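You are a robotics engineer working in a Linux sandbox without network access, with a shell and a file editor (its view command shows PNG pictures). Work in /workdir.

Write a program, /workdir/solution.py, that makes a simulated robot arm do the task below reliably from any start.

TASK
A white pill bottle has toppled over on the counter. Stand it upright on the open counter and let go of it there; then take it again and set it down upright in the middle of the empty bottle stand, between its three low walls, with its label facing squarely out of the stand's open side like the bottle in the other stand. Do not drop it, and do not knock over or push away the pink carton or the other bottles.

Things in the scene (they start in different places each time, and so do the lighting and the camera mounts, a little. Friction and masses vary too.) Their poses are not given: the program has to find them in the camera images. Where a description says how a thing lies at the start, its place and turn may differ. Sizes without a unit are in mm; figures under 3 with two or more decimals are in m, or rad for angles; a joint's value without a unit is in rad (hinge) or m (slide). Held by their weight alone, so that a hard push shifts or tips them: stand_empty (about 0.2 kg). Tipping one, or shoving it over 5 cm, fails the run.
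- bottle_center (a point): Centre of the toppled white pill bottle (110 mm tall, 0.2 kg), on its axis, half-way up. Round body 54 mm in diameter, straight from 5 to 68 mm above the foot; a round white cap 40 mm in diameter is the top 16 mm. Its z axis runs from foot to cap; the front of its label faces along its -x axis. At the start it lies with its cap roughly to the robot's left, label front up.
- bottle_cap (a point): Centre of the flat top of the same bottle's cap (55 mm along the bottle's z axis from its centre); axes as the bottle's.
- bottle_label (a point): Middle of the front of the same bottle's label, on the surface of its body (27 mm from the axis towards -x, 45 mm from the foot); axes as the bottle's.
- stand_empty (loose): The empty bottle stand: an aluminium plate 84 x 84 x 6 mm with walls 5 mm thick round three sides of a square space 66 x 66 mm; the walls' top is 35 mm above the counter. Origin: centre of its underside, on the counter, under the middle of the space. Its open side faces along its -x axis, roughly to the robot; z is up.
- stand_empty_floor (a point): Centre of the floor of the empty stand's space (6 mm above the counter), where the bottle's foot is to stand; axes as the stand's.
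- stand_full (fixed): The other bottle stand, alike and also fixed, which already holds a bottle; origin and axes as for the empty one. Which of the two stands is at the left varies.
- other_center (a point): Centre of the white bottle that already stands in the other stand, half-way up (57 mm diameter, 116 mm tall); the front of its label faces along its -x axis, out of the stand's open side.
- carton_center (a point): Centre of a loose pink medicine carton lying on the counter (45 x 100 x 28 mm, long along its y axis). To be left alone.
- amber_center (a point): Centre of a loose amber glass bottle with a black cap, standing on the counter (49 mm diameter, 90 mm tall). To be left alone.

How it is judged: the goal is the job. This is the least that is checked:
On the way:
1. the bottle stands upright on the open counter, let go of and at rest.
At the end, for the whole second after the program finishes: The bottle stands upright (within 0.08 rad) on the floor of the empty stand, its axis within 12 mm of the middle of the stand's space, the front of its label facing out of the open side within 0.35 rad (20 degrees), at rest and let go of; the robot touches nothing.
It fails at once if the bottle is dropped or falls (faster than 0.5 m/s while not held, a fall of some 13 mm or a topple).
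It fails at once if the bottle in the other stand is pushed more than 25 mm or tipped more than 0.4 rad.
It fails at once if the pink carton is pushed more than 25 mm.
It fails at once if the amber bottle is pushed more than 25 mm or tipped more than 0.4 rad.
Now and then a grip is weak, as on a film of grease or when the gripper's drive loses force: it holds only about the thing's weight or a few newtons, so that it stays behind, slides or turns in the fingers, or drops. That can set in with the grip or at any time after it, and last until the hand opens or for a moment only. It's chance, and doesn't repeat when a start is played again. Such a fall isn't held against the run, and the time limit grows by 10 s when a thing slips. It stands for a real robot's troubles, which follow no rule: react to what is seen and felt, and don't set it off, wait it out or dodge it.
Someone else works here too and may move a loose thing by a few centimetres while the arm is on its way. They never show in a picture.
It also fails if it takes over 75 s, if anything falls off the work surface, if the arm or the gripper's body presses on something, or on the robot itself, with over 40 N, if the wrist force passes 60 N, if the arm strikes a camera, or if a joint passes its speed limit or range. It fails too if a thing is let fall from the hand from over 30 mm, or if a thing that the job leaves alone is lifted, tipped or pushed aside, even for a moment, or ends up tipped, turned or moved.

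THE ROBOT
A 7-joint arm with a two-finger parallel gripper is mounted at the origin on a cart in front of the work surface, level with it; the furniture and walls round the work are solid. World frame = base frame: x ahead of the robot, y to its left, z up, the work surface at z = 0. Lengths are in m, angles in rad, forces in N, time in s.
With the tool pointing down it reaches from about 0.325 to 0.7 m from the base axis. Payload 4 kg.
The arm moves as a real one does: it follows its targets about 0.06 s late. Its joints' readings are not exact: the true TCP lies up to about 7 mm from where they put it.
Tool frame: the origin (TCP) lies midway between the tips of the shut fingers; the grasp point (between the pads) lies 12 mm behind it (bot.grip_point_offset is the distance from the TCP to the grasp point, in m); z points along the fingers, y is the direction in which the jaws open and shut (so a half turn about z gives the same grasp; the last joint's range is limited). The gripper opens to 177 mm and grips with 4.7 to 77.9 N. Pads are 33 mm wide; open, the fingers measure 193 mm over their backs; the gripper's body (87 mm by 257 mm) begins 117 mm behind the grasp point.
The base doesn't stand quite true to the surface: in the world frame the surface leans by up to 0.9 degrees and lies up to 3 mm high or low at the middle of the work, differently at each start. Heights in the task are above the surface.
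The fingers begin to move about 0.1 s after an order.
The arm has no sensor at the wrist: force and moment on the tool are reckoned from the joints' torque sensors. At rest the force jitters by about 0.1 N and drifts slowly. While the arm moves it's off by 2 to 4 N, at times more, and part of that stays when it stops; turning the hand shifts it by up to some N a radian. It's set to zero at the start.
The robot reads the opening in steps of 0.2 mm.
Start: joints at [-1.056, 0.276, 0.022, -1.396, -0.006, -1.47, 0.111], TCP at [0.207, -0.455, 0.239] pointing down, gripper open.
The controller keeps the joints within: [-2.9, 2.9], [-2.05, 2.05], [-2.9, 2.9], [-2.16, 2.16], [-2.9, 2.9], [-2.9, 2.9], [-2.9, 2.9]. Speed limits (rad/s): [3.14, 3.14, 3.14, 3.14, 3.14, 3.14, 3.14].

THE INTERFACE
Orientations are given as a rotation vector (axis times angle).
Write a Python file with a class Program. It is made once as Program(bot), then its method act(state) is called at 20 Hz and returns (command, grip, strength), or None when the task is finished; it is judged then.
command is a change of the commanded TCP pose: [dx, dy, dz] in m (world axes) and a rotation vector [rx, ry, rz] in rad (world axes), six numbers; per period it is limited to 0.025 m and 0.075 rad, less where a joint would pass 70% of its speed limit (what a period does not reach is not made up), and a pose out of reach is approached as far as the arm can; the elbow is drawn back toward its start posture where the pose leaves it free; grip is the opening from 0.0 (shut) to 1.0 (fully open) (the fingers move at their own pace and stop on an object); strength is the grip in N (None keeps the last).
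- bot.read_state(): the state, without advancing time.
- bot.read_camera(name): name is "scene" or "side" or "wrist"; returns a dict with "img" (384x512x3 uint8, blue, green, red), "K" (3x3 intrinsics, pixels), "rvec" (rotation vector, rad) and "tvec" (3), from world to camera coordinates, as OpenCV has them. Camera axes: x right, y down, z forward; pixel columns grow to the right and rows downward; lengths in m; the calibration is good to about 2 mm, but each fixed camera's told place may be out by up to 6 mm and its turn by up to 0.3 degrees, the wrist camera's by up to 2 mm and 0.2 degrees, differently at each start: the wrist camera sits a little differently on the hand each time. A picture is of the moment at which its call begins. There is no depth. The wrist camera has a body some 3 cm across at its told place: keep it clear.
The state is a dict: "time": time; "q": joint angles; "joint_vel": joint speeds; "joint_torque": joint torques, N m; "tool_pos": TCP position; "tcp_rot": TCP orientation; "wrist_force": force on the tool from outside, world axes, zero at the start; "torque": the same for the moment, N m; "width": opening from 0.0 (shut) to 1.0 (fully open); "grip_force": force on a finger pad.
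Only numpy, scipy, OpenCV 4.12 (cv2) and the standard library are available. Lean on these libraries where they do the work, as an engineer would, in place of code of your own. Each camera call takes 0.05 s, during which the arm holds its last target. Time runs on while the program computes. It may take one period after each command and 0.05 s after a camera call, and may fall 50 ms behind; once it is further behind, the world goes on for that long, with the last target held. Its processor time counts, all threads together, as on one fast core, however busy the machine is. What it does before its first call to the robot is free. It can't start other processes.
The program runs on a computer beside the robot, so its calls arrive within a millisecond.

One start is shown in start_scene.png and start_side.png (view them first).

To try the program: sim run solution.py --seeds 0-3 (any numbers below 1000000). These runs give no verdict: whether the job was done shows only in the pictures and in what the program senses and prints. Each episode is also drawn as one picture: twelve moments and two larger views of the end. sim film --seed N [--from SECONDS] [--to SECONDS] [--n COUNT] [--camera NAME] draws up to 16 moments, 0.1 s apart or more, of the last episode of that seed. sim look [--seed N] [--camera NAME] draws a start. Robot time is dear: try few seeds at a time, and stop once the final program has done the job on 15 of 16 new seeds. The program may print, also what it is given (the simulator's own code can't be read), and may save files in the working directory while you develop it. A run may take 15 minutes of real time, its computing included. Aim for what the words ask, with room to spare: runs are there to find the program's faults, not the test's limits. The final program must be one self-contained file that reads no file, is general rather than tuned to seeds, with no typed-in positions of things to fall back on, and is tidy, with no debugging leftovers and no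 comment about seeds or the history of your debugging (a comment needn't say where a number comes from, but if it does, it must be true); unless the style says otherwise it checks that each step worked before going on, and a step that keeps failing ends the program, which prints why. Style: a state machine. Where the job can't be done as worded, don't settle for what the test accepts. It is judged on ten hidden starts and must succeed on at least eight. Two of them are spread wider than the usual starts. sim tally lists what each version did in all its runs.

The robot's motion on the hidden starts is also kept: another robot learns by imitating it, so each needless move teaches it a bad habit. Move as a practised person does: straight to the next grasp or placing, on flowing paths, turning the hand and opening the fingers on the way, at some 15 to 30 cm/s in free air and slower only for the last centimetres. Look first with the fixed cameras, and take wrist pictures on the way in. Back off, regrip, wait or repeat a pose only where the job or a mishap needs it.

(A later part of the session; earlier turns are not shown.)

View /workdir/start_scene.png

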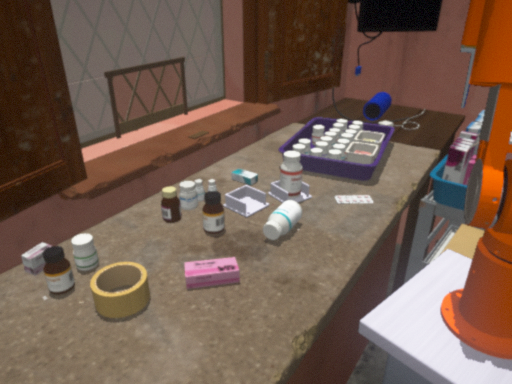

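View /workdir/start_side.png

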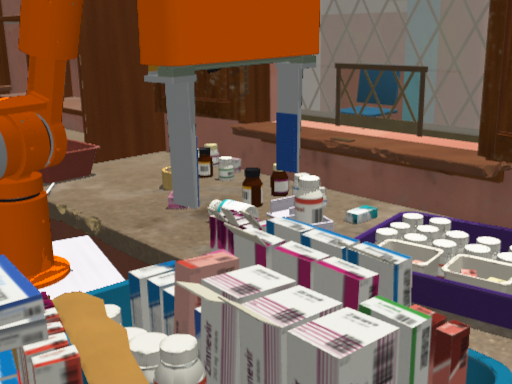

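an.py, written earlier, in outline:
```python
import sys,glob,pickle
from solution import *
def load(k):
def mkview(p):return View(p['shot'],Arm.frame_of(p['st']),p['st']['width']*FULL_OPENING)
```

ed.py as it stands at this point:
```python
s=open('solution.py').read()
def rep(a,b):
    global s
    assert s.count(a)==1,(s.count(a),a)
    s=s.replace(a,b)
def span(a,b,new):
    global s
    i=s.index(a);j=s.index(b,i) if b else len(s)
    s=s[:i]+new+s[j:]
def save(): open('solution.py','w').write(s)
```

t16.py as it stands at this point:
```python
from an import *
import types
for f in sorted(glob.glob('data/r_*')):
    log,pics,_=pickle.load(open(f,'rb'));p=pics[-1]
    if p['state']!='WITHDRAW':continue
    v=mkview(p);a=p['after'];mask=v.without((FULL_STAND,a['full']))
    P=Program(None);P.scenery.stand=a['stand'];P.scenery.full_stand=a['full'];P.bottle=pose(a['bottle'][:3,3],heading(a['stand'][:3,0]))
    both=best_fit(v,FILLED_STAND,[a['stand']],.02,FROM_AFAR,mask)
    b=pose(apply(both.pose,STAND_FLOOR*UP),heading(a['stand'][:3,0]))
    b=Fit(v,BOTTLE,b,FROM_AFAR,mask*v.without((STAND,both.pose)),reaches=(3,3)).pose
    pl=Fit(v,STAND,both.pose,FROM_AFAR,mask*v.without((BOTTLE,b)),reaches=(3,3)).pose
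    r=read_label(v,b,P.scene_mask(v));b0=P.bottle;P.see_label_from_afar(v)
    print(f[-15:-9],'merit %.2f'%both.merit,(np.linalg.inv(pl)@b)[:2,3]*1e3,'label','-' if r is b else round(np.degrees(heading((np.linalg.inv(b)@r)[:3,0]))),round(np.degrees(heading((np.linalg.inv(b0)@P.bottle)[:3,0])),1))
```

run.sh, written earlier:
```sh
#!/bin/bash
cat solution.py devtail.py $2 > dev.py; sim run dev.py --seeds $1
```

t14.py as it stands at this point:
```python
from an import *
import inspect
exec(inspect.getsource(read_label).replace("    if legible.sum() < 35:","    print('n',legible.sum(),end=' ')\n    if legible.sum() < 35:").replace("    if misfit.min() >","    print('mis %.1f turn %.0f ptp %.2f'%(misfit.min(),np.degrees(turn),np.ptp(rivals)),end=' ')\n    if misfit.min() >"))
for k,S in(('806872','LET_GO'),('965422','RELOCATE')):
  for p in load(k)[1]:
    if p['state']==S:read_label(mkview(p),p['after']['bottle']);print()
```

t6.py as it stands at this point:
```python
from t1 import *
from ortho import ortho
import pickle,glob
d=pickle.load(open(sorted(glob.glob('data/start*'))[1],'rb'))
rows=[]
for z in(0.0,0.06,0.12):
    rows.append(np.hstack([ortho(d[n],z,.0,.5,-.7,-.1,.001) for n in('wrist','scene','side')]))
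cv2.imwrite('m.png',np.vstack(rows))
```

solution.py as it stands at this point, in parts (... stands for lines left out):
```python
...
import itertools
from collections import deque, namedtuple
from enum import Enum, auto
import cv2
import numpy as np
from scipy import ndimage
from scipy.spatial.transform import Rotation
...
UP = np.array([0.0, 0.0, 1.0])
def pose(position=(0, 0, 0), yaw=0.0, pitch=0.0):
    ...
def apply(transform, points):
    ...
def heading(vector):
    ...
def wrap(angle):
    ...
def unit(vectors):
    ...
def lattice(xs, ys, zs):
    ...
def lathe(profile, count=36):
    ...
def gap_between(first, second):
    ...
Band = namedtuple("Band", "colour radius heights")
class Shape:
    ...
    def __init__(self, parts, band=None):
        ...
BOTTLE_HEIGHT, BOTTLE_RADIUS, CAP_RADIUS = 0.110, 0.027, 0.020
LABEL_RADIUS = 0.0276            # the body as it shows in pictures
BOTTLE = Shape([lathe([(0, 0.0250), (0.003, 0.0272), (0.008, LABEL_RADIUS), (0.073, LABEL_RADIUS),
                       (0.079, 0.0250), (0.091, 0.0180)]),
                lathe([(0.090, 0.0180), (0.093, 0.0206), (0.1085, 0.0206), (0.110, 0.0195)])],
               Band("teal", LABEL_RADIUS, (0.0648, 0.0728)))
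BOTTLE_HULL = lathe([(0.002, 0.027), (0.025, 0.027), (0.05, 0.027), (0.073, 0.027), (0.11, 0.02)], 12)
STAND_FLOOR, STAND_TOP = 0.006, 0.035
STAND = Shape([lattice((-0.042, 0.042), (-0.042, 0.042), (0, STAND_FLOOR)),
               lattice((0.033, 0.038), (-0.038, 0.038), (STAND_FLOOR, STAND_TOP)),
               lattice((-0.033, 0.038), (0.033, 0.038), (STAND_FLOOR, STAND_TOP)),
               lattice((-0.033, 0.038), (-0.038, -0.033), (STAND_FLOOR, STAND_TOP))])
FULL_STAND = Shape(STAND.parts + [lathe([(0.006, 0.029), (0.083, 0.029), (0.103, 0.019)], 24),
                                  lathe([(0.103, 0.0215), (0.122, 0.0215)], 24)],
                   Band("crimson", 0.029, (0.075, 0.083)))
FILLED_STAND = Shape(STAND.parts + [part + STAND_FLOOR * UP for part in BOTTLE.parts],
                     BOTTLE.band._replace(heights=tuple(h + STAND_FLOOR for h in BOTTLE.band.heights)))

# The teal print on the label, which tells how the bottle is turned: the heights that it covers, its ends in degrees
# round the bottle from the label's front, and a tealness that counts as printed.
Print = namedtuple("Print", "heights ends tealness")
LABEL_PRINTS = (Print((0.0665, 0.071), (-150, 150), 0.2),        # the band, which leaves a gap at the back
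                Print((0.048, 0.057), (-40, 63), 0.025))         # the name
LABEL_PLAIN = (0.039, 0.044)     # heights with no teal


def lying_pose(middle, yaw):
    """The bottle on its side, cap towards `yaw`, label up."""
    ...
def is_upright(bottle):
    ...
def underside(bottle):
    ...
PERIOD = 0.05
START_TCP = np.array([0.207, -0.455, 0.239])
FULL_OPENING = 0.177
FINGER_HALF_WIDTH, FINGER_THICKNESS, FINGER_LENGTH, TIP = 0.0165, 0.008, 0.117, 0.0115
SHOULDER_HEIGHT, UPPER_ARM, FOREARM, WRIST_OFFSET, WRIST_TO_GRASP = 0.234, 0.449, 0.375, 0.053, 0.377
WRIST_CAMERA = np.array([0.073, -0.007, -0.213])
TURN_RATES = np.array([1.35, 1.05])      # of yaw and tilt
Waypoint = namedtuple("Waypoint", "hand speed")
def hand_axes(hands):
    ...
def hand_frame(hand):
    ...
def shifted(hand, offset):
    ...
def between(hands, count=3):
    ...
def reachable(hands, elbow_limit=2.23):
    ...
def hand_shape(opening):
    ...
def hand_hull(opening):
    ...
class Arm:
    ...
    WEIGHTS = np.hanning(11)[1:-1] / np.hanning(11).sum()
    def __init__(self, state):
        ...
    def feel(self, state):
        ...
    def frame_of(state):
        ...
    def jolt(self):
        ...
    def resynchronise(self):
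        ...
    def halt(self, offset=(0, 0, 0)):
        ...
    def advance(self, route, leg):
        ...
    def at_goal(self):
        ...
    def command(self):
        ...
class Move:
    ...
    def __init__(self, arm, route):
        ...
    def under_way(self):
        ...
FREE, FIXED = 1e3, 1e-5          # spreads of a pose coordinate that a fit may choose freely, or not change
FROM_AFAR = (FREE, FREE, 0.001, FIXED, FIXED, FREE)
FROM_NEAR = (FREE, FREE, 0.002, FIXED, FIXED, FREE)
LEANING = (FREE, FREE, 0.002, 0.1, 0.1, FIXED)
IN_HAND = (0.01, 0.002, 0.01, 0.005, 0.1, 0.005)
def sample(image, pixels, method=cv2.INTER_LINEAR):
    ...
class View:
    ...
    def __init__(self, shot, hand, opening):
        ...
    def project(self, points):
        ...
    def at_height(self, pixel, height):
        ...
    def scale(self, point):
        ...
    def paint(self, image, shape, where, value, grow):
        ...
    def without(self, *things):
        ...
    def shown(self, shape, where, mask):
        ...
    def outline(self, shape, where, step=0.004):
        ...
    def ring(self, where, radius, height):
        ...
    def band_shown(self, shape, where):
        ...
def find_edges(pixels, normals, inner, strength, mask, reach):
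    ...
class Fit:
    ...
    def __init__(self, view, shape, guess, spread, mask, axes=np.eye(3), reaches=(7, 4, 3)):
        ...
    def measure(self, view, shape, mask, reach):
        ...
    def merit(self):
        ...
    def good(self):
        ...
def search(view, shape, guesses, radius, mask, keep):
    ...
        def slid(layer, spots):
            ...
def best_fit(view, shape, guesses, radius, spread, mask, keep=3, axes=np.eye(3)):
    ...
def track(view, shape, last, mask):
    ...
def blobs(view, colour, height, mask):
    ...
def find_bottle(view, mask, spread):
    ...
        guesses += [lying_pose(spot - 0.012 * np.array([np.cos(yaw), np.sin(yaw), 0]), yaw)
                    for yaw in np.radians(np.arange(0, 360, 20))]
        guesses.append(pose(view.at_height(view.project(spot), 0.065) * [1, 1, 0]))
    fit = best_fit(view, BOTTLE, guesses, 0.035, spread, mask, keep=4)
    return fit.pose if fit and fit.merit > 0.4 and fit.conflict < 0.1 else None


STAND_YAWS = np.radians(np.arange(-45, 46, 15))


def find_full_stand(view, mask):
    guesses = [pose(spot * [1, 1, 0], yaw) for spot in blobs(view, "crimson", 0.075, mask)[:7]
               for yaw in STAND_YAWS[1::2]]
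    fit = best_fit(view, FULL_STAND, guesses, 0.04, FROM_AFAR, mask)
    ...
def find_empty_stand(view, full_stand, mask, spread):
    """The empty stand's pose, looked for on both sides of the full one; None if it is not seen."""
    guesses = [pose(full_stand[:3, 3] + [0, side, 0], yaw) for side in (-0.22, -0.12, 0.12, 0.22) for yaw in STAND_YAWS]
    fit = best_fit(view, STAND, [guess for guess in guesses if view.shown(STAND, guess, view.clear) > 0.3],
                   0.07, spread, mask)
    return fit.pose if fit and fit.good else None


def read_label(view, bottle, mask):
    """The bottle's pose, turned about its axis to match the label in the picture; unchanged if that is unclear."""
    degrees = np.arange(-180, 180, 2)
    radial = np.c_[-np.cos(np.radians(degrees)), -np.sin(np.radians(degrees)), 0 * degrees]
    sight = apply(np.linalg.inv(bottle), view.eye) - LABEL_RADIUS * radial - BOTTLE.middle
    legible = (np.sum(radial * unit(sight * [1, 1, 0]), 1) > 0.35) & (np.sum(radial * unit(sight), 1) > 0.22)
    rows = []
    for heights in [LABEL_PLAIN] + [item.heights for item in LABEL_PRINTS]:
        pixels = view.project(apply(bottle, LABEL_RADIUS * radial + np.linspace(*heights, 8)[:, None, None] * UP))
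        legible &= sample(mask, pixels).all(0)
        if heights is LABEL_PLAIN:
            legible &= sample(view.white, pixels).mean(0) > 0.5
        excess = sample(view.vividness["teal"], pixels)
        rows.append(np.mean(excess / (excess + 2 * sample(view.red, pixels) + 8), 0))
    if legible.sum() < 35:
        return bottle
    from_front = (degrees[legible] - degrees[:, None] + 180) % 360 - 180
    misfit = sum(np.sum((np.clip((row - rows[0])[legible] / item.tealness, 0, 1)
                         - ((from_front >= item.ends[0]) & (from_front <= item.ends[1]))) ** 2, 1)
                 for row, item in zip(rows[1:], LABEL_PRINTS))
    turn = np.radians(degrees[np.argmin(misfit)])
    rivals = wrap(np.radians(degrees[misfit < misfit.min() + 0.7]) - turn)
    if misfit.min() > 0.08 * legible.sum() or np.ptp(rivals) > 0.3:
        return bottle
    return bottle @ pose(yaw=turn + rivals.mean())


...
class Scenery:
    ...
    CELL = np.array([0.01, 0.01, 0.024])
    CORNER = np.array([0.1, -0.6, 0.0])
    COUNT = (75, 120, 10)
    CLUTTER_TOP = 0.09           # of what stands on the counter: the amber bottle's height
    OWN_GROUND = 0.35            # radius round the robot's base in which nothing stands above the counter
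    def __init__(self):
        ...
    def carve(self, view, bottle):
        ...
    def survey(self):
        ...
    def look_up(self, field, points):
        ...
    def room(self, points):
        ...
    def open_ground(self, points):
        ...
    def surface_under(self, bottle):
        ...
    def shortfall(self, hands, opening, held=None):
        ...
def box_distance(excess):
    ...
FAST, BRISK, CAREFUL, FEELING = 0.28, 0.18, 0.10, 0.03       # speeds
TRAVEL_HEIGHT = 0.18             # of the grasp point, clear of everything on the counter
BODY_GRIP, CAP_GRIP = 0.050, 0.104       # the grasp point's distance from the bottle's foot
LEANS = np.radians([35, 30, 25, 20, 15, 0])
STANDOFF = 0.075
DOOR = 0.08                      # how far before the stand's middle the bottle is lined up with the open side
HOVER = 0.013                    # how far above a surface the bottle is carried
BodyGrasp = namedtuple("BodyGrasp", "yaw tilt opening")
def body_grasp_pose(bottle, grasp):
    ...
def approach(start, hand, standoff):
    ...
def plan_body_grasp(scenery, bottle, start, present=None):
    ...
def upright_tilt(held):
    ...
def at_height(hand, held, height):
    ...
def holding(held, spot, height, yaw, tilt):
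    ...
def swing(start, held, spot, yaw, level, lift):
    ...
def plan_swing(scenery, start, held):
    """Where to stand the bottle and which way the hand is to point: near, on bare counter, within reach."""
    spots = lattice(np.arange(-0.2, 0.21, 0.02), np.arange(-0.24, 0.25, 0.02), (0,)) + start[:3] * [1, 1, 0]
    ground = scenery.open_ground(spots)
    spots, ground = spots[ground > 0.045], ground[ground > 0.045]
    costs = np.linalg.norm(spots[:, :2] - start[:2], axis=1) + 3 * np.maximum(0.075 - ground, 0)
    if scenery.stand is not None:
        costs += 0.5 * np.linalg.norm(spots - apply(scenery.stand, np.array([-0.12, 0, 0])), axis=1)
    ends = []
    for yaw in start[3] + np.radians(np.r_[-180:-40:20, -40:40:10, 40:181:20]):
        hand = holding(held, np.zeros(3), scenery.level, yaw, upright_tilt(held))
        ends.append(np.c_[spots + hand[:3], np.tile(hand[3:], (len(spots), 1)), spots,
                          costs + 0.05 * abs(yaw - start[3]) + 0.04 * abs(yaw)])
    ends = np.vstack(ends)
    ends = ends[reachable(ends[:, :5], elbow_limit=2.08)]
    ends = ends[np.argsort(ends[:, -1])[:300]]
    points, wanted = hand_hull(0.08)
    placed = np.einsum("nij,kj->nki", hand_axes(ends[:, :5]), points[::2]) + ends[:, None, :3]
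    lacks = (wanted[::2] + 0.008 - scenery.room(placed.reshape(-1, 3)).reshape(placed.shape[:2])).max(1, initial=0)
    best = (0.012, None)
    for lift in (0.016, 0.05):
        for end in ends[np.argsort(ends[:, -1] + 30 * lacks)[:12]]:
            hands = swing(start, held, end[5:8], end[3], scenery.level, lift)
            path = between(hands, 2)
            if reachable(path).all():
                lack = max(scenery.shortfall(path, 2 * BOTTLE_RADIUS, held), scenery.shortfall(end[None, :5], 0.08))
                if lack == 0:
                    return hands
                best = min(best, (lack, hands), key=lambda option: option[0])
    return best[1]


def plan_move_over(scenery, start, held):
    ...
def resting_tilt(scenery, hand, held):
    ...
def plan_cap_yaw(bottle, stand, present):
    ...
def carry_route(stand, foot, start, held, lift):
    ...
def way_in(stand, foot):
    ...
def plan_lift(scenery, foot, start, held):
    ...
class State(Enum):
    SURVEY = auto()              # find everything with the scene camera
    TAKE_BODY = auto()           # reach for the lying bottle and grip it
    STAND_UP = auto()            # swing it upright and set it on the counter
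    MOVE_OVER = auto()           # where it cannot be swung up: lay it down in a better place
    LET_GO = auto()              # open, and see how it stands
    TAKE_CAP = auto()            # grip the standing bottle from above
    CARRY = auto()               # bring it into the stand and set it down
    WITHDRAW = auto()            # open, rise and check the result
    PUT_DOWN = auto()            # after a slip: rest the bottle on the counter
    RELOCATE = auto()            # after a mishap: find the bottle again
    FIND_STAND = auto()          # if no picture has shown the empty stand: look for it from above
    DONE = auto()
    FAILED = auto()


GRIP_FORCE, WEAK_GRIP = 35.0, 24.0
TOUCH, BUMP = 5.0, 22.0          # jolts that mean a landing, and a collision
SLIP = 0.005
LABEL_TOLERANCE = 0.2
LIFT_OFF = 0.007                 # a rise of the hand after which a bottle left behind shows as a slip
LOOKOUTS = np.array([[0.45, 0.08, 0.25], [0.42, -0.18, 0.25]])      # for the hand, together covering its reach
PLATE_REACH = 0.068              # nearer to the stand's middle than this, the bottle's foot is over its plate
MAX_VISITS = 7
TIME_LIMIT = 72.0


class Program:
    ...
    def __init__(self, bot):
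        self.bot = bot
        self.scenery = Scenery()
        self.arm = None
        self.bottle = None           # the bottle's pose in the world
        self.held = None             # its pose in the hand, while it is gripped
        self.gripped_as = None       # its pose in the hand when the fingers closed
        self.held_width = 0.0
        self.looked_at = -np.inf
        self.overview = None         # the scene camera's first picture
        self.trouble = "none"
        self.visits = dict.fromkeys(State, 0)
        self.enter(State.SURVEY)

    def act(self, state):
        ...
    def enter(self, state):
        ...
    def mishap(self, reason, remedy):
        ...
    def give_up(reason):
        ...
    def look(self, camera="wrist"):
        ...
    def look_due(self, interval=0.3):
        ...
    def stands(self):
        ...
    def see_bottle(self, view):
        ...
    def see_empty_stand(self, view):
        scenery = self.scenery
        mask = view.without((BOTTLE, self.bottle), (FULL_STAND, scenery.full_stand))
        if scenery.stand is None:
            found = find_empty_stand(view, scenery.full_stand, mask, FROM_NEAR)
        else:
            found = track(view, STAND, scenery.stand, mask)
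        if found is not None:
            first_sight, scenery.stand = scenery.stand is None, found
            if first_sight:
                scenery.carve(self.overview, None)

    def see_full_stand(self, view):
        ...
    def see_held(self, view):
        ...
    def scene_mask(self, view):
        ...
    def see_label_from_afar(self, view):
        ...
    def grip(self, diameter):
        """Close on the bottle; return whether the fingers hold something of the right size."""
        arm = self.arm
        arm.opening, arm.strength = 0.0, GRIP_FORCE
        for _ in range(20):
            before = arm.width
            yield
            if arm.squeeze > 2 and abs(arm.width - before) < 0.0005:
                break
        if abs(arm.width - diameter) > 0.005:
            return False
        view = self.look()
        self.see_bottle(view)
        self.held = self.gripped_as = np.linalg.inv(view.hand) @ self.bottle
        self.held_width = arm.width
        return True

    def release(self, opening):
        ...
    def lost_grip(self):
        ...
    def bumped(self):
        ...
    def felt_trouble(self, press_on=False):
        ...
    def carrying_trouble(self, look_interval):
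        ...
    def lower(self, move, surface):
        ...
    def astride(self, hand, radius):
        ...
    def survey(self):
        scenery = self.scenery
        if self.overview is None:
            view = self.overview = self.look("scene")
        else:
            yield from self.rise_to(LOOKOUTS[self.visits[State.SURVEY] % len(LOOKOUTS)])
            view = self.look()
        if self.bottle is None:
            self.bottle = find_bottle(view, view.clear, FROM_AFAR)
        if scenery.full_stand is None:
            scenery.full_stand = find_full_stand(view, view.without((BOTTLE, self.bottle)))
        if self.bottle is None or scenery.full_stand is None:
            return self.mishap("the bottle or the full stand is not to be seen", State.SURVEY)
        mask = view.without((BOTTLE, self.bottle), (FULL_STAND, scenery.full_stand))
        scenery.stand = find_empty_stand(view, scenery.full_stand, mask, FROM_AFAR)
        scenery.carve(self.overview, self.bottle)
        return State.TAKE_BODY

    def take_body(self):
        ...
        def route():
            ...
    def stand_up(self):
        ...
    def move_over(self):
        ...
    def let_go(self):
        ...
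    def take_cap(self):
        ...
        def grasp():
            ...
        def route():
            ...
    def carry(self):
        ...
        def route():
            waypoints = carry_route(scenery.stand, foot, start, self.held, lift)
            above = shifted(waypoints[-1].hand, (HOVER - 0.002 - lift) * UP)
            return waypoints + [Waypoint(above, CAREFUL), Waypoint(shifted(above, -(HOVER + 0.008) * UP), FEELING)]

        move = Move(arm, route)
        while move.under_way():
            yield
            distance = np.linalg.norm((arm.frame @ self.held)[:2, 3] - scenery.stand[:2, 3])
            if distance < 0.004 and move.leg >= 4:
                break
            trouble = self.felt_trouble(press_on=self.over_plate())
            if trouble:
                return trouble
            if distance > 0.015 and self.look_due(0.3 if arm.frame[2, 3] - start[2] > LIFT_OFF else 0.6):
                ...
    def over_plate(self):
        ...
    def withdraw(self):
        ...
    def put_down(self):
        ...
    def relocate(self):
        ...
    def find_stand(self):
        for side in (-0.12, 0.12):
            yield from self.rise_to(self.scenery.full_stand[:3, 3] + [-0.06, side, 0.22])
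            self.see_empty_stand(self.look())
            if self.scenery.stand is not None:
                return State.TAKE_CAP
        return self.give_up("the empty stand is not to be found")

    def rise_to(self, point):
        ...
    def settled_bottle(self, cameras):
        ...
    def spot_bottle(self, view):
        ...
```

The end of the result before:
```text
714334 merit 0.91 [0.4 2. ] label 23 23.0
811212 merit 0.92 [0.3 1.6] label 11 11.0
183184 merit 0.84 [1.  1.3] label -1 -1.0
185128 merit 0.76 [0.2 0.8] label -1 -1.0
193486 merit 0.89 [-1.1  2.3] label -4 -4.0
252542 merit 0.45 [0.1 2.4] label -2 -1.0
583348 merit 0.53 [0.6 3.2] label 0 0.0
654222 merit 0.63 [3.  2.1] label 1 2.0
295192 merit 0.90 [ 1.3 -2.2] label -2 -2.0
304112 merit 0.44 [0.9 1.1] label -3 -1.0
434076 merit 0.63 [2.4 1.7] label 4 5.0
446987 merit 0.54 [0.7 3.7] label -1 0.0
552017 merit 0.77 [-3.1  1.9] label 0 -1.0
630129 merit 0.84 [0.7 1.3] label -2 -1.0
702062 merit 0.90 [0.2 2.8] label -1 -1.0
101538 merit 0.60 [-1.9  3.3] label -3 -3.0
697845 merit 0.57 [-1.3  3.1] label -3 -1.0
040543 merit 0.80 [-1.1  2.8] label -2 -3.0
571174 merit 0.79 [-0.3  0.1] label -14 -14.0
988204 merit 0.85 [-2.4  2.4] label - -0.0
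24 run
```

```bash
cd /workdir; cat > t17.py <<'E'
from an import *
import inspect
log,pics,_=load('988204');p=pics[-1];v=mkview(p);a=p['after']
exec(inspect.getsource(read_label).replace("    if legible.sum() < 35:","    print('n',legible.sum(),end=' ')\n    if legible.sum() < 35:").replace("    if misfit.min() >","    print('mis %.1f turn %.0f ptp %.2f'%(misfit.min(),np.degrees(turn),np.ptp(rivals)),[(r-rows[0])[legible].round(2).tolist() for r in rows[1:]])\n    if misfit.min() >"))
f=best_fit(v,BOTTLE,[pose(a['bottle'][:3,3],heading(a['stand'][:3,0]))],.025,FROM_AFAR,v.without((STAND,a['stand'])));read_label(v,f.pose,v.clear)
np.set_printoptions(precision=3)
T=[]
for f in sorted(glob.glob('data/start*'))[2:]:
    d=pickle.load(open(f,'rb'));st=d['st']
    v=View(d['scene'],Arm.frame_of(st),.177);b=find_bottle(v,v.clear,FROM_AFAR)
    sc=Scenery();sc.full_stand=find_full_stand(v,v.without((BOTTLE,b)))
    im=d['scene']['img'].copy()
    if b is None or sc.full_stand is None:print('MISSING',b is None,sc.full_stand is None)
    else:
        sc.stand=find_empty_stand(v,sc.full_stand,v.without((BOTTLE,b),(FULL_STAND,sc.full_stand)),FROM_AFAR);sc.carve(v,b)
        g,ok=plan_body_grasp(sc,b,Arm(st).target);h=body_grasp_pose(b,g);hs=plan_swing(sc,h,np.linalg.inv(hand_frame(h))@b)
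        print(len(T),apply(b,BOTTLE.middle)[:2],sc.full_stand[:2,3],None if sc.stand is None else (sc.stand[:2,3],round(57.3*heading(sc.stand[:3,0]))),np.degrees([g.yaw,g.tilt]).round(),g.opening,ok,hs and (hs[-1],len(hs)))
    im=cv2.resize(im[120:300,130:400],None,fx=1.5,fy=1.5,interpolation=cv2.INTER_CUBIC)
    for sh,w,col in((BOTTLE,b,(0,0,255)),(STAND,sc.stand,(0,255,0)),(FULL_STAND,sc.full_stand,(255,0,255))):
        if w is not None:
            for u in (v.project(v.outline(sh,w)[0])-[130,120])*1.5+.25:cv2.circle(im,(int(u[0]+.5),int(u[1]+.5)),0,col,-1)
    cv2.putText(im,str(len(T)),(3,15),0,.5,(0,255,255));T.append(im)
cv2.imwrite('m.png',np.vstack([np.hstack(T[i:i+4]) for i in range(0,24,4)]))
E
python3 t17.py
```

```text
n 68 mis 6.3 turn 30 ptp 0.14 [[0.029999999329447746, 0.03999999910593033, 0.05999999865889549, 0.07000000029802322, 0.09000000357627869, 0.10000000149011612, 0.11999999731779099, 0.14000000059604645, 0.1599999964237213, 0.17000000178813934, 0.18000000715255737, 0.1899999976158142, 0.20000000298023224, 0.20999999344348907, 0.2199999988079071, 0.2199999988079071, 0.23000000417232513, 0.23000000417232513, 0.23000000417232513, 0.2199999988079071, 0.23000000417232513, 0.2199999988079071, 0.23000000417232513, 0.23000000417232513, 0.23000000417232513, 0.23000000417232513, 0.23000000417232513, 0.23000000417232513, 0.23000000417232513, 0.23000000417232513, 0.23000000417232513, 0.23000000417232513, 0.23000000417232513, 0.23000000417232513, 0.23000000417232513, 0.23000000417232513, 0.23000000417232513, 0.23000000417232513, 0.23000000417232513, 0.23000000417232513, 0.23000000417232513, 0.2199999988079071, 0.2199999988079071, 0.2199999988079071, 0.2199999988079071, 0.2199999988079071, 0.2199999988079071, 0.2199999988079071, 0.2199999988079071, 0.20999999344348907, 0.20999999344348907, 0.20999999344348907, 0.20999999344348907, 0.20999999344348907, 0.20000000298023224, 0.20000000298023224, 0.1899999976158142, 0.1899999976158142, 0.18000000715255737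, 0.1599999964237213, 0.15000000596046448, 0.14000000059604645, 0.11999999731779099, 0.10999999940395355, 0.09000000357627869, 0.07999999821186066, 0.05999999865889549, 0.05000000074505806], [0.0, 0.0, 0.0, -0.0, -0.0, 0.0, 0.0, 0.0, 0.0, 0.0, 0.0, 0.0, 0.0, 0.0, 0.0, 0.0, 0.0, 0.0, 0.0, 0.0, 0.0, 0.0, 0.0, 0.0, 0.0, 0.0, 0.0, 0.0, 0.0, 0.0, 0.0, 0.0, 0.0, 0.0, 0.0, 0.0, 0.0, 0.0, 0.0, -0.0, -0.0, -0.0, -0.0, -0.0, -0.0, -0.0, -0.0, 0.0, 0.0, 0.009999999776482582, 0.009999999776482582, 0.009999999776482582, 0.009999999776482582, 0.019999999552965164, 0.019999999552965164, 0.019999999552965164, 0.029999999329447746, 0.029999999329447746, 0.029999999329447746, 0.029999999329447746, 0.029999999329447746, 0.029999999329447746, 0.029999999329447746, 0.029999999329447746, 0.029999999329447746, 0.019999999552965164, 0.019999999552965164, 0.019999999552965164]]
0 [0.45  0.079] [ 0.507 -0.082] None [ 79. -25.] 0.08 True (array([ 0.409, -0.007,  0.064,  1.371,  1.134]), 5)
1 [ 0.508 -0.01 ] [ 0.601 -0.111] (array([0.608, 0.087]), -5) [103. -35.] 0.08 True (array([ 0.487, -0.016,  0.065,  1.097,  0.96 ]), 5)
2 [ 0.446 -0.055] [0.483 0.05 ] (array([ 0.554, -0.173]), 7) [124. -15.] 0.08 True (array([0.39 , 0.04 , 0.064, 2.17 , 1.309]), 5)
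3 [ 0.55  -0.013] [0.585 0.124] (array([ 0.57 , -0.178]), 14) [ 75. -30.] 0.08 True (array([ 0.548, -0.019,  0.064,  1.302,  1.047]), 5)
4 [0.485 0.166] [0.585 0.124] (array([ 0.561, -0.018]), -3) [ 84. -25.] 0.08 True (array([0.465, 0.119, 0.064, 1.458, 1.134]), 5)
5 [ 0.531 -0.068] [0.502 0.123] (array([ 0.636, -0.154]), -11) [111. -35.] 0.08 True (array([ 0.532, -0.053,  0.065,  1.422,  0.96 ]), 5)
6 [0.443 0.139] [ 0.551 -0.152] (array([0.577, 0.051]), 2) [113. -30.] 0.08 True (array([0.445, 0.133, 0.064, 1.626, 1.047]), 5)
7 [0.446 0.152] [ 0.597 -0.144] (array([0.566, 0.033]), 19) [125. -35.] 0.08 True (array([0.449, 0.127, 0.065, 2.184, 0.96 ]), 5)
8 [0.405 0.16 ] [ 0.574 -0.142] (array([0.495, 0.003]), 14) [131. -35.] 0.08 True (array([0.408, 0.155, 0.065, 1.936, 0.96 ]), 5)
9 [0.548 0.045] [0.492 0.166] (array([ 0.571, -0.158]), 0) [ 68. -15.] 0.08 True (array([0.525, 0.059, 0.064, 1.178, 1.309]), 5)
10 [ 0.546 -0.006] [0.532 0.129] (array([ 0.566, -0.153]), 8) [ 85. -30.] 0.08 True (array([ 0.546, -0.012,  0.064,  1.481,  1.047]), 5)
11 [ 0.479 -0.1  ] [0.49  0.082] (array([ 0.587, -0.166]), 14) [ 83. -35.] 0.08 True (array([ 0.478, -0.086,  0.065,  1.449,  0.96 ]), 5)
12 [0.494 0.044] [ 0.594 -0.132] (array([0.545, 0.156]), -12) [122. -35.] 0.08 True (array([0.474, 0.039, 0.065, 1.084, 0.96 ]), 5)
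13 [0.451 0.133] [0.571 0.092] (array([ 0.511, -0.049]), -8) [ 90. -25.] 0.08 True (array([0.45 , 0.126, 0.064, 1.404, 1.134]), 5)
14 [ 0.524 -0.019] [ 0.531 -0.179] None [111. -35.] 0.08 True (array([0.485, 0.035, 0.065, 1.755, 0.96 ]), 5)
15 [ 0.455 -0.078] [0.578 0.017] (array([ 0.597, -0.105]), 0) [ 93. -15.] 0.08 True (array([0.434, 0.055, 0.064, 1.45 , 1.309]), 5)
16 [ 0.498 -0.041] [ 0.577 -0.11 ] (array([0.535, 0.085]), -5) [ 73. -35.] 0.08 True (array([ 0.436, -0.006,  0.065,  1.101,  0.96 ]), 5)
17 [0.445 0.154] [ 0.586 -0.106] None [130. -30.] 0.08 True (array([0.449, 0.15 , 0.064, 2.263, 1.047]), 5)
18 [0.474 0.066] [ 0.564 -0.067] (array([0.551, 0.158]), 15) [ 95. -35.] 0.08 True (array([0.435, 0.121, 0.065, 1.835, 0.96 ]), 5)
19 [ 0.478 -0.039] [0.512 0.118] (array([ 0.556, -0.176]), -18) [ 92. -35.] 0.08 True (array([ 0.478, -0.045,  0.065,  1.611,  0.96 ]), 5)
20 [0.503 0.054] [0.574 0.145] (array([ 0.525, -0.151]), 76) [137. -30.] 0.08 True (array([0.508, 0.03 , 0.064, 2.395, 1.047]), 5)
21 [ 0.447 -0.104] [ 0.575 -0.093] (array([0.474, 0.083]), -5) [ 73. -15.] 0.08 True None
22 [0.442 0.013] [0.522 0.148] (array([ 0.544, -0.041]), -16) [101. -25.] 0.08 True (array([0.423, 0.007, 0.064, 1.418, 1.134]), 5)
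23 [0.477 0.06 ] [ 0.538 -0.119] (array([0.573, 0.123]), -8) [118. -35.] 0.08 True (array([0.439, 0.075, 0.065, 2.063, 0.96 ]), 5)
```

View /workdir/m.png

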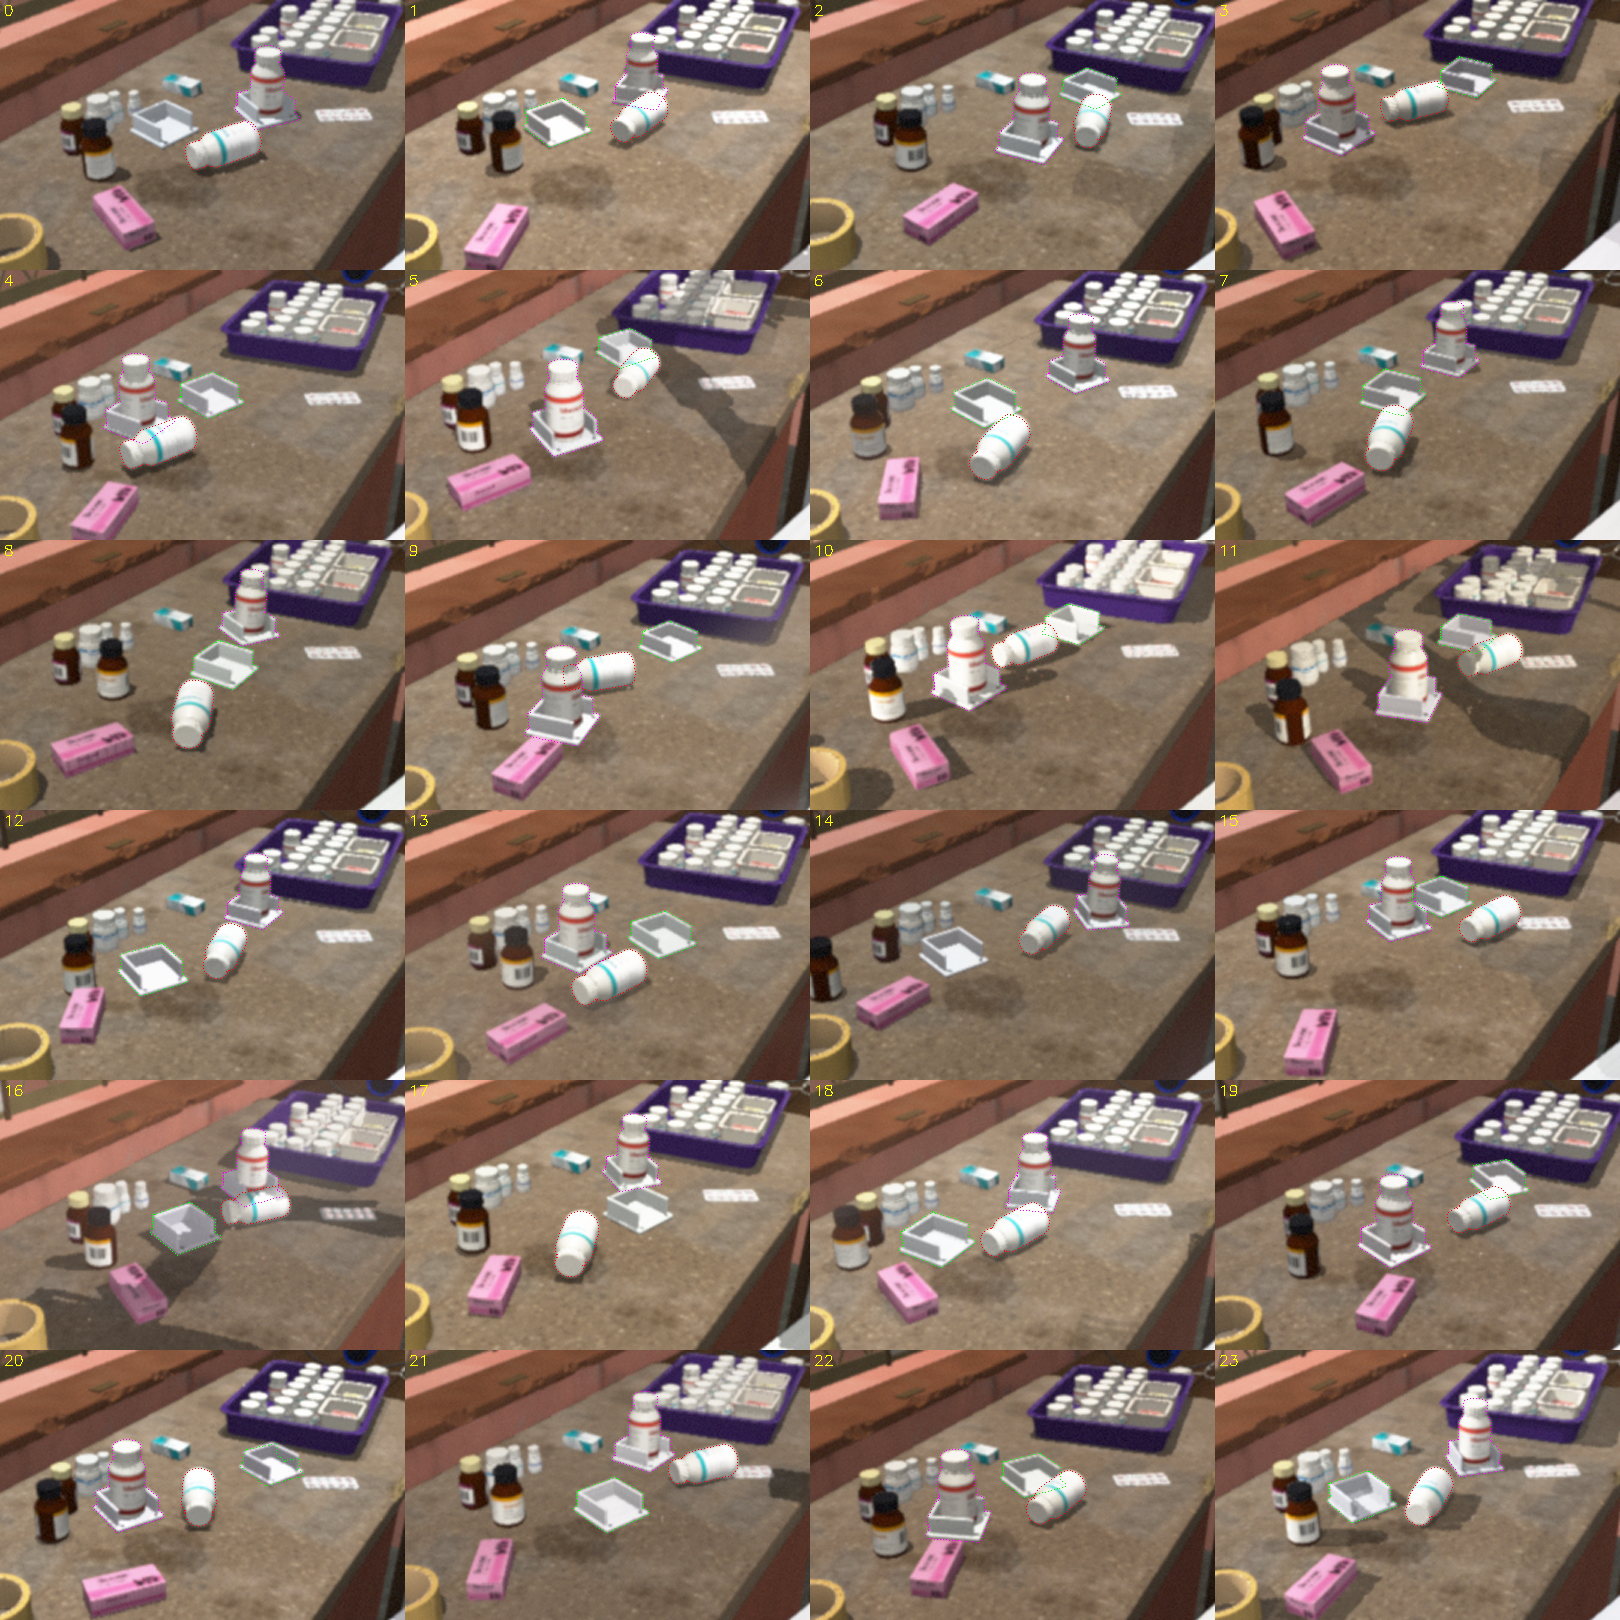

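```bash
cd /workdir; python3 - <<'E'
from ed import *
span("STAND_YAWS =","def read_label",'''STAND_YAWS = np.radians([-25, 0, 25])


def find_full_stand(view, mask):
    """The full stand's pose, found by the crimson band of its bottle; None if it is not seen."""
    guesses = [pose(spot * [1, 1, 0], yaw) for spot in blobs(view, "crimson", 0.075, mask)[:7] for yaw in STAND_YAWS]
    fit = best_fit(view, FULL_STAND, guesses, 0.04, FROM_AFAR, mask)
    return fit.pose if fit and fit.merit > 0.25 and view.band_shown(FULL_STAND, fit.pose) > 0.4 else None


def find_empty_stand(view, mask, spread):
    """The empty stand's pose, looked for all over the arm's reach; None if it is not seen."""
    spots = [spot for spot in lattice((0.46, 0.58), np.arange(-0.24, 0.25, 0.12), (0,))
             if view.shown(STAND, pose(spot), view.clear) > 0.1]
    fit = best_fit(view, STAND, [pose(spot, yaw) for spot in spots for yaw in STAND_YAWS], 0.07, spread, mask, keep=4)
    return facing_robot(fit.pose) if fit and fit.good and fit.merit > 0.55 else None


def facing_robot(stand):
    """The stand's outline is nearly square: of its four quarter turns, the one that is open towards the robot."""
    return pose(stand[:3, 3], wrap(4 * heading(stand[:3, 0])) / 4)


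''')
rep("find_empty_stand(view, scenery.full_stand, mask, FROM_NEAR)","find_empty_stand(view, mask, FROM_NEAR)")
rep("find_empty_stand(view, scenery.full_stand, mask, FROM_AFAR)","find_empty_stand(view, mask, FROM_AFAR)")
rep("first_sight, scenery.stand = scenery.stand is None, found","first_sight, scenery.stand = scenery.stand is None, facing_robot(found)")
rep("(-150, 150), 0.2), ","(-150, 150), 0.12),")
rep('''        for side in (-0.12, 0.12):
            yield from self.rise_to(self.scenery.full_stand[:3, 3] + [-0.06, side, 0.22])
''','''        for lookout in LOOKOUTS:
            yield from self.rise_to(lookout)
''')
rep("[[0.45, 0.08, 0.25], [0.42, -0.18, 0.25]]","[[0.48, 0.1, 0.25], [0.48, -0.14, 0.25]]")
rep("ends[np.argsort(ends[:, -1])[:300]]","ends[np.argsort(ends[:, -1])[:600]]")
save()
E
sed -i 's/find_empty_stand(v,sc.full_stand,/find_empty_stand(v,/; s/^log,pics,_=load.*//; s/^exec.*//; s/^f=best_fit.*//' t17.py; python3 t17.py; python3 t16.py | awk '{printf "%s/%s ",$(NF-1),$NF}'
```

```text
0 [0.45  0.079] [ 0.507 -0.082] (array([0.589, 0.084]), 1) [ 79. -35.] 0.08 True (array([0.43 , 0.133, 0.065, 1.546, 0.96 ]), 5)
1 [ 0.508 -0.01 ] [ 0.601 -0.111] (array([0.608, 0.087]), -5) [103. -35.] 0.08 True (array([ 0.487, -0.016,  0.065,  1.097,  0.96 ]), 5)
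2 [ 0.446 -0.055] [0.483 0.05 ] None [124. -15.] 0.08 True None
3 [ 0.55  -0.013] [0.585 0.124] (array([ 0.569, -0.177]), 14) [ 75. -30.] 0.08 True (array([ 0.548, -0.019,  0.064,  1.302,  1.047]), 5)
4 [0.485 0.166] [0.585 0.124] (array([ 0.561, -0.018]), -3) [ 84. -25.] 0.08 True (array([0.465, 0.119, 0.064, 1.458, 1.134]), 5)
5 [ 0.531 -0.068] [0.502 0.123] (array([ 0.636, -0.154]), -11) [111. -35.] 0.08 True (array([ 0.532, -0.053,  0.065,  1.422,  0.96 ]), 5)
6 [0.443 0.139] [ 0.551 -0.152] (array([0.577, 0.051]), 2) [113. -30.] 0.08 True (array([0.445, 0.133, 0.064, 1.626, 1.047]), 5)
7 [0.446 0.152] [ 0.597 -0.144] (array([0.566, 0.033]), 19) [125. -35.] 0.08 True (array([0.449, 0.127, 0.065, 2.184, 0.96 ]), 5)
8 [0.405 0.16 ] [ 0.574 -0.142] (array([0.495, 0.003]), 14) [131. -35.] 0.08 True (array([0.408, 0.155, 0.065, 1.936, 0.96 ]), 5)
9 [0.548 0.045] [0.492 0.166] (array([ 0.571, -0.158]), 1) [ 68. -15.] 0.08 True (array([0.525, 0.059, 0.064, 1.178, 1.309]), 5)
10 [ 0.546 -0.006] [0.532 0.129] (array([ 0.566, -0.152]), 8) [ 85. -30.] 0.08 True (array([ 0.546, -0.012,  0.064,  1.481,  1.047]), 5)
11 [ 0.479 -0.1  ] [0.49  0.082] (array([ 0.588, -0.167]), 14) [ 83. -35.] 0.08 True (array([ 0.478, -0.086,  0.065,  1.449,  0.96 ]), 5)
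12 [0.494 0.044] [ 0.594 -0.132] (array([0.545, 0.156]), -12) [122. -35.] 0.08 True (array([0.474, 0.039, 0.065, 1.084, 0.96 ]), 5)
13 [0.451 0.133] [0.571 0.092] (array([ 0.511, -0.048]), -9) [ 90. -25.] 0.08 True (array([0.45 , 0.126, 0.064, 1.404, 1.134]), 5)
14 [ 0.524 -0.019] [ 0.531 -0.179] (array([0.58 , 0.135]), -3) [111. -35.] 0.08 True (array([0.485, 0.035, 0.065, 1.755, 0.96 ]), 5)
15 [ 0.455 -0.078] [0.578 0.017] (array([ 0.597, -0.104]), 1) [ 93. -15.] 0.08 True (array([0.434, 0.055, 0.064, 1.45 , 1.309]), 5)
16 [ 0.498 -0.041] [ 0.577 -0.11 ] (array([0.535, 0.085]), -5) [ 73. -35.] 0.08 True (array([ 0.436, -0.006,  0.065,  1.101,  0.96 ]), 5)
17 [0.445 0.154] [ 0.586 -0.106] (array([ 0.477, -0.011]), 2) [130. -30.] 0.08 True (array([0.448, 0.149, 0.064, 1.739, 1.047]), 5)
18 [0.474 0.066] [ 0.564 -0.067] (array([0.551, 0.158]), 15) [ 95. -35.] 0.08 True (array([0.435, 0.121, 0.065, 1.835, 0.96 ]), 5)
19 [ 0.478 -0.039] [0.511 0.118] None [ 92. -35.] 0.08 True (array([ 0.438, -0.005,  0.065,  1.611,  0.96 ]), 5)
20 [0.503 0.054] [0.574 0.145] (array([ 0.527, -0.153]), -3) [137. -30.] 0.08 True (array([0.508, 0.03 , 0.064, 2.395, 1.047]), 5)
21 [ 0.447 -0.104] [ 0.575 -0.093] (array([0.473, 0.083]), -5) [ 73. -15.] 0.08 True (array([0.366, 0.129, 0.064, 1.969, 1.309]), 5)
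22 [0.442 0.013] [0.522 0.148] (array([ 0.544, -0.04 ]), -16) [101. -25.] 0.08 True (array([0.423, 0.007, 0.064, 1.418, 1.134]), 5)
23 [0.477 0.06 ] [ 0.538 -0.119] (array([0.573, 0.123]), -8) [118. -35.] 0.08 True (array([0.439, 0.075, 0.065, 2.063, 0.96 ]), 5)
23/23.0 11/11.0 -1/-1.0 -1/-1.0 -4/-4.0 -2/-1.0 0/0.0 1/2.0 -2/-2.0 -3/-1.0 4/5.0 -1/0.0 0/-1.0 -2/-1.0 -1/-1.0 -3/-3.0 -3/-1.0 -2/-3.0 -14/-14.0 30/30.0
```

```bash
cd /workdir; python3 - <<'E'
from ed import *
rep('''            first_sight, scenery.stand = scenery.stand is None, facing_robot(found)
''','''            first_sight = scenery.stand is None
            scenery.stand, self.stand_seen_at = facing_robot(found), self.looked_at
''')
rep("        self.looked_at = -np.inf\n","        self.looked_at = self.stand_seen_at = -np.inf\n")
rep('''            if distance > 0.015 and self.look_due(''','''            if distance < DOOR and arm.time - self.stand_seen_at > 2.0:
                scenery.stand = None
                return self.mishap("the empty stand is not where it was", State.PUT_DOWN)
            if distance > 0.015 and self.look_due(''')
rep('''        view = self.look()
        self.see_bottle(view)
        self.held =''','''        view = self.look()
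        self.see_bottle(view)
        self.see_empty_stand(view)
        self.held =''')
save()
E
./run.sh 100,102,104,108,109,111,115,119,120,121 | grep -v drawn
```

```text
seed 100: ran (15.18 s, 0.23 s of it while the program computed)
  peaks (forces smoothed over 0.04 s; joint_speed as a share of its limit): {'wrist_N': 10.22, 'joint_speed': 0.62}
  printed:
    data/r_1799221128881156628.pkl SURVEY@0 TAKE_BODY@0.0 STAND_UP@4.48 LET_GO@7.18 TAKE_CAP@7.43 CARRY@9.48 WITHDRAW@12.88 DONE@13.83
seed 102: ran (14.86 s, 0.26 s of it while the program computed)
  peaks (forces smoothed over 0.04 s; joint_speed as a share of its limit): {'wrist_N': 12.85, 'joint_speed': 0.63}; upsets: ['bottle was moved 26 mm at 1.8 s']
  printed:
    data/r_1799221113494765305.pkl SURVEY@0 TAKE_BODY@0.0 STAND_UP@4.66 LET_GO@7.21 TAKE_CAP@7.46 CARRY@9.31 WITHDRAW@12.61 DONE@13.51
seed 104: ran (17.39 s, 0.24 s of it while the program computed)
  peaks (forces smoothed over 0.04 s; joint_speed as a share of its limit): {'wrist_N': 9.29, 'joint_speed': 0.62}
  printed:
    5.3 s, STAND_UP: the grip has lost its force
    data/r_1799221119406355903.pkl SURVEY@0 TAKE_BODY@0.0 STAND_UP@4.89 PUT_DOWN@5.29 RELOCATE@5.94 TAKE_BODY@6.34 STAND_UP@6.99 LET_GO@9.64 TAKE_CAP@9.89 CARRY@11.84 WITHDRAW@15.09 DONE@16.04
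seed 108: ran (16.83 s, 0.28 s of it while the program computed)
  peaks (forces smoothed over 0.04 s; joint_speed as a share of its limit): {'wrist_N': 13.91, 'joint_speed': 0.64}; upsets: ['bottle was moved 27 mm at 2.3 s']
  printed:
    5.0 s, STAND_UP: the grip has lost its force
    data/r_1799221120295719880.pkl SURVEY@0 TAKE_BODY@0.0 STAND_UP@4.88 PUT_DOWN@5.03 RELOCATE@5.08 TAKE_BODY@5.53 STAND_UP@5.98 LET_GO@8.63 TAKE_CAP@8.88 CARRY@10.73 WITHDRAW@14.58 DONE@15.48
seed 109: ran (19.4 s, 0.2 s of it while the program computed)
  peaks (forces smoothed over 0.04 s; joint_speed as a share of its limit): {'wrist_N': 13.84, 'joint_speed': 0.59}
  printed:
    4.7 s, STAND_UP: the grip has lost its force
    6.0 s, STAND_UP: the grip has lost its force
    12.5 s, CARRY: the grip has lost its force
    data/r_1799221154739773887.pkl SURVEY@0 TAKE_BODY@0.0 STAND_UP@4.5 PUT_DOWN@4.7 RELOCATE@4.75 TAKE_BODY@5.2 STAND_UP@5.9 PUT_DOWN@6.05 RELOCATE@6.1 TAKE_BODY@6.55 STAND_UP@7.2 LET_GO@9.85 TAKE_CAP@10.1 CARRY@12.35 PUT_DOWN@12.5 RELOCATE@12.55 TAKE_CAP@13.05 CARRY@13.8 WITHDRAW@17.1 DONE@18.05
seed 111: ran (14.47 s, 0.22 s of it while the program computed)
  peaks (forces smoothed over 0.04 s; joint_speed as a share of its limit): {'wrist_N': 13.09, 'joint_speed': 0.52}
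  printed:
    data/r_1799221145435655502.pkl SURVEY@0 TAKE_BODY@0.0 STAND_UP@4.27 LET_GO@6.87 TAKE_CAP@7.12 CARRY@9.02 WITHDRAW@12.17 DONE@13.12
seed 115: ran (15.47 s, 0.17 s of it while the program computed)
  peaks (forces smoothed over 0.04 s; joint_speed as a share of its limit): {'wrist_N': 14.42, 'joint_speed': 0.49}
  printed:
    data/r_1799221149905176225.pkl SURVEY@0 TAKE_BODY@0.0 STAND_UP@4.62 LET_GO@7.17 TAKE_CAP@7.42 CARRY@9.32 WITHDRAW@12.93 DONE@14.12
seed 119: ran (16.59 s, 0.24 s of it while the program computed)
  peaks (forces smoothed over 0.04 s; joint_speed as a share of its limit): {'wrist_N': 9.79, 'joint_speed': 0.54}; upsets: ['bottle was moved 27 mm at 1.9 s']
  printed:
    9.4 s, CARRY: the grip has lost its force
    data/r_1799221170685847716.pkl SURVEY@0 TAKE_BODY@0.0 STAND_UP@4.49 LET_GO@7.19 TAKE_CAP@7.44 CARRY@9.29 PUT_DOWN@9.44 RELOCATE@9.49 TAKE_CAP@9.99 CARRY@10.74 WITHDRAW@14.34 DONE@15.24
seed 120: ran (18.02 s, 0.23 s of it while the program computed)
  peaks (forces smoothed over 0.04 s; joint_speed as a share of its limit): {'wrist_N': 11.37, 'joint_speed': 0.71}
  printed:
    5.5 s, STAND_UP: the grip has lost its force
    data/r_1799221192184717485.pkl SURVEY@0 TAKE_BODY@0.0 STAND_UP@5.33 PUT_DOWN@5.47 RELOCATE@5.53 TAKE_BODY@5.97 STAND_UP@6.58 LET_GO@9.22 TAKE_CAP@9.47 CARRY@11.38 WITHDRAW@15.72 DONE@16.68
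seed 121: ran (15.44 s, 0.29 s of it while the program computed)
  peaks (forces smoothed over 0.04 s; joint_speed as a share of its limit): {'wrist_N': 9.06, 'joint_speed': 0.53}; upsets: ['bottle was moved 15 mm at 1.6 s']
  printed:
    data/r_1799221185733253860.pkl SURVEY@0 TAKE_BODY@0.0 STAND_UP@4.19 LET_GO@6.89 TAKE_CAP@7.14 CARRY@9.34 WITHDRAW@13.14 DONE@14.09
10 run
```

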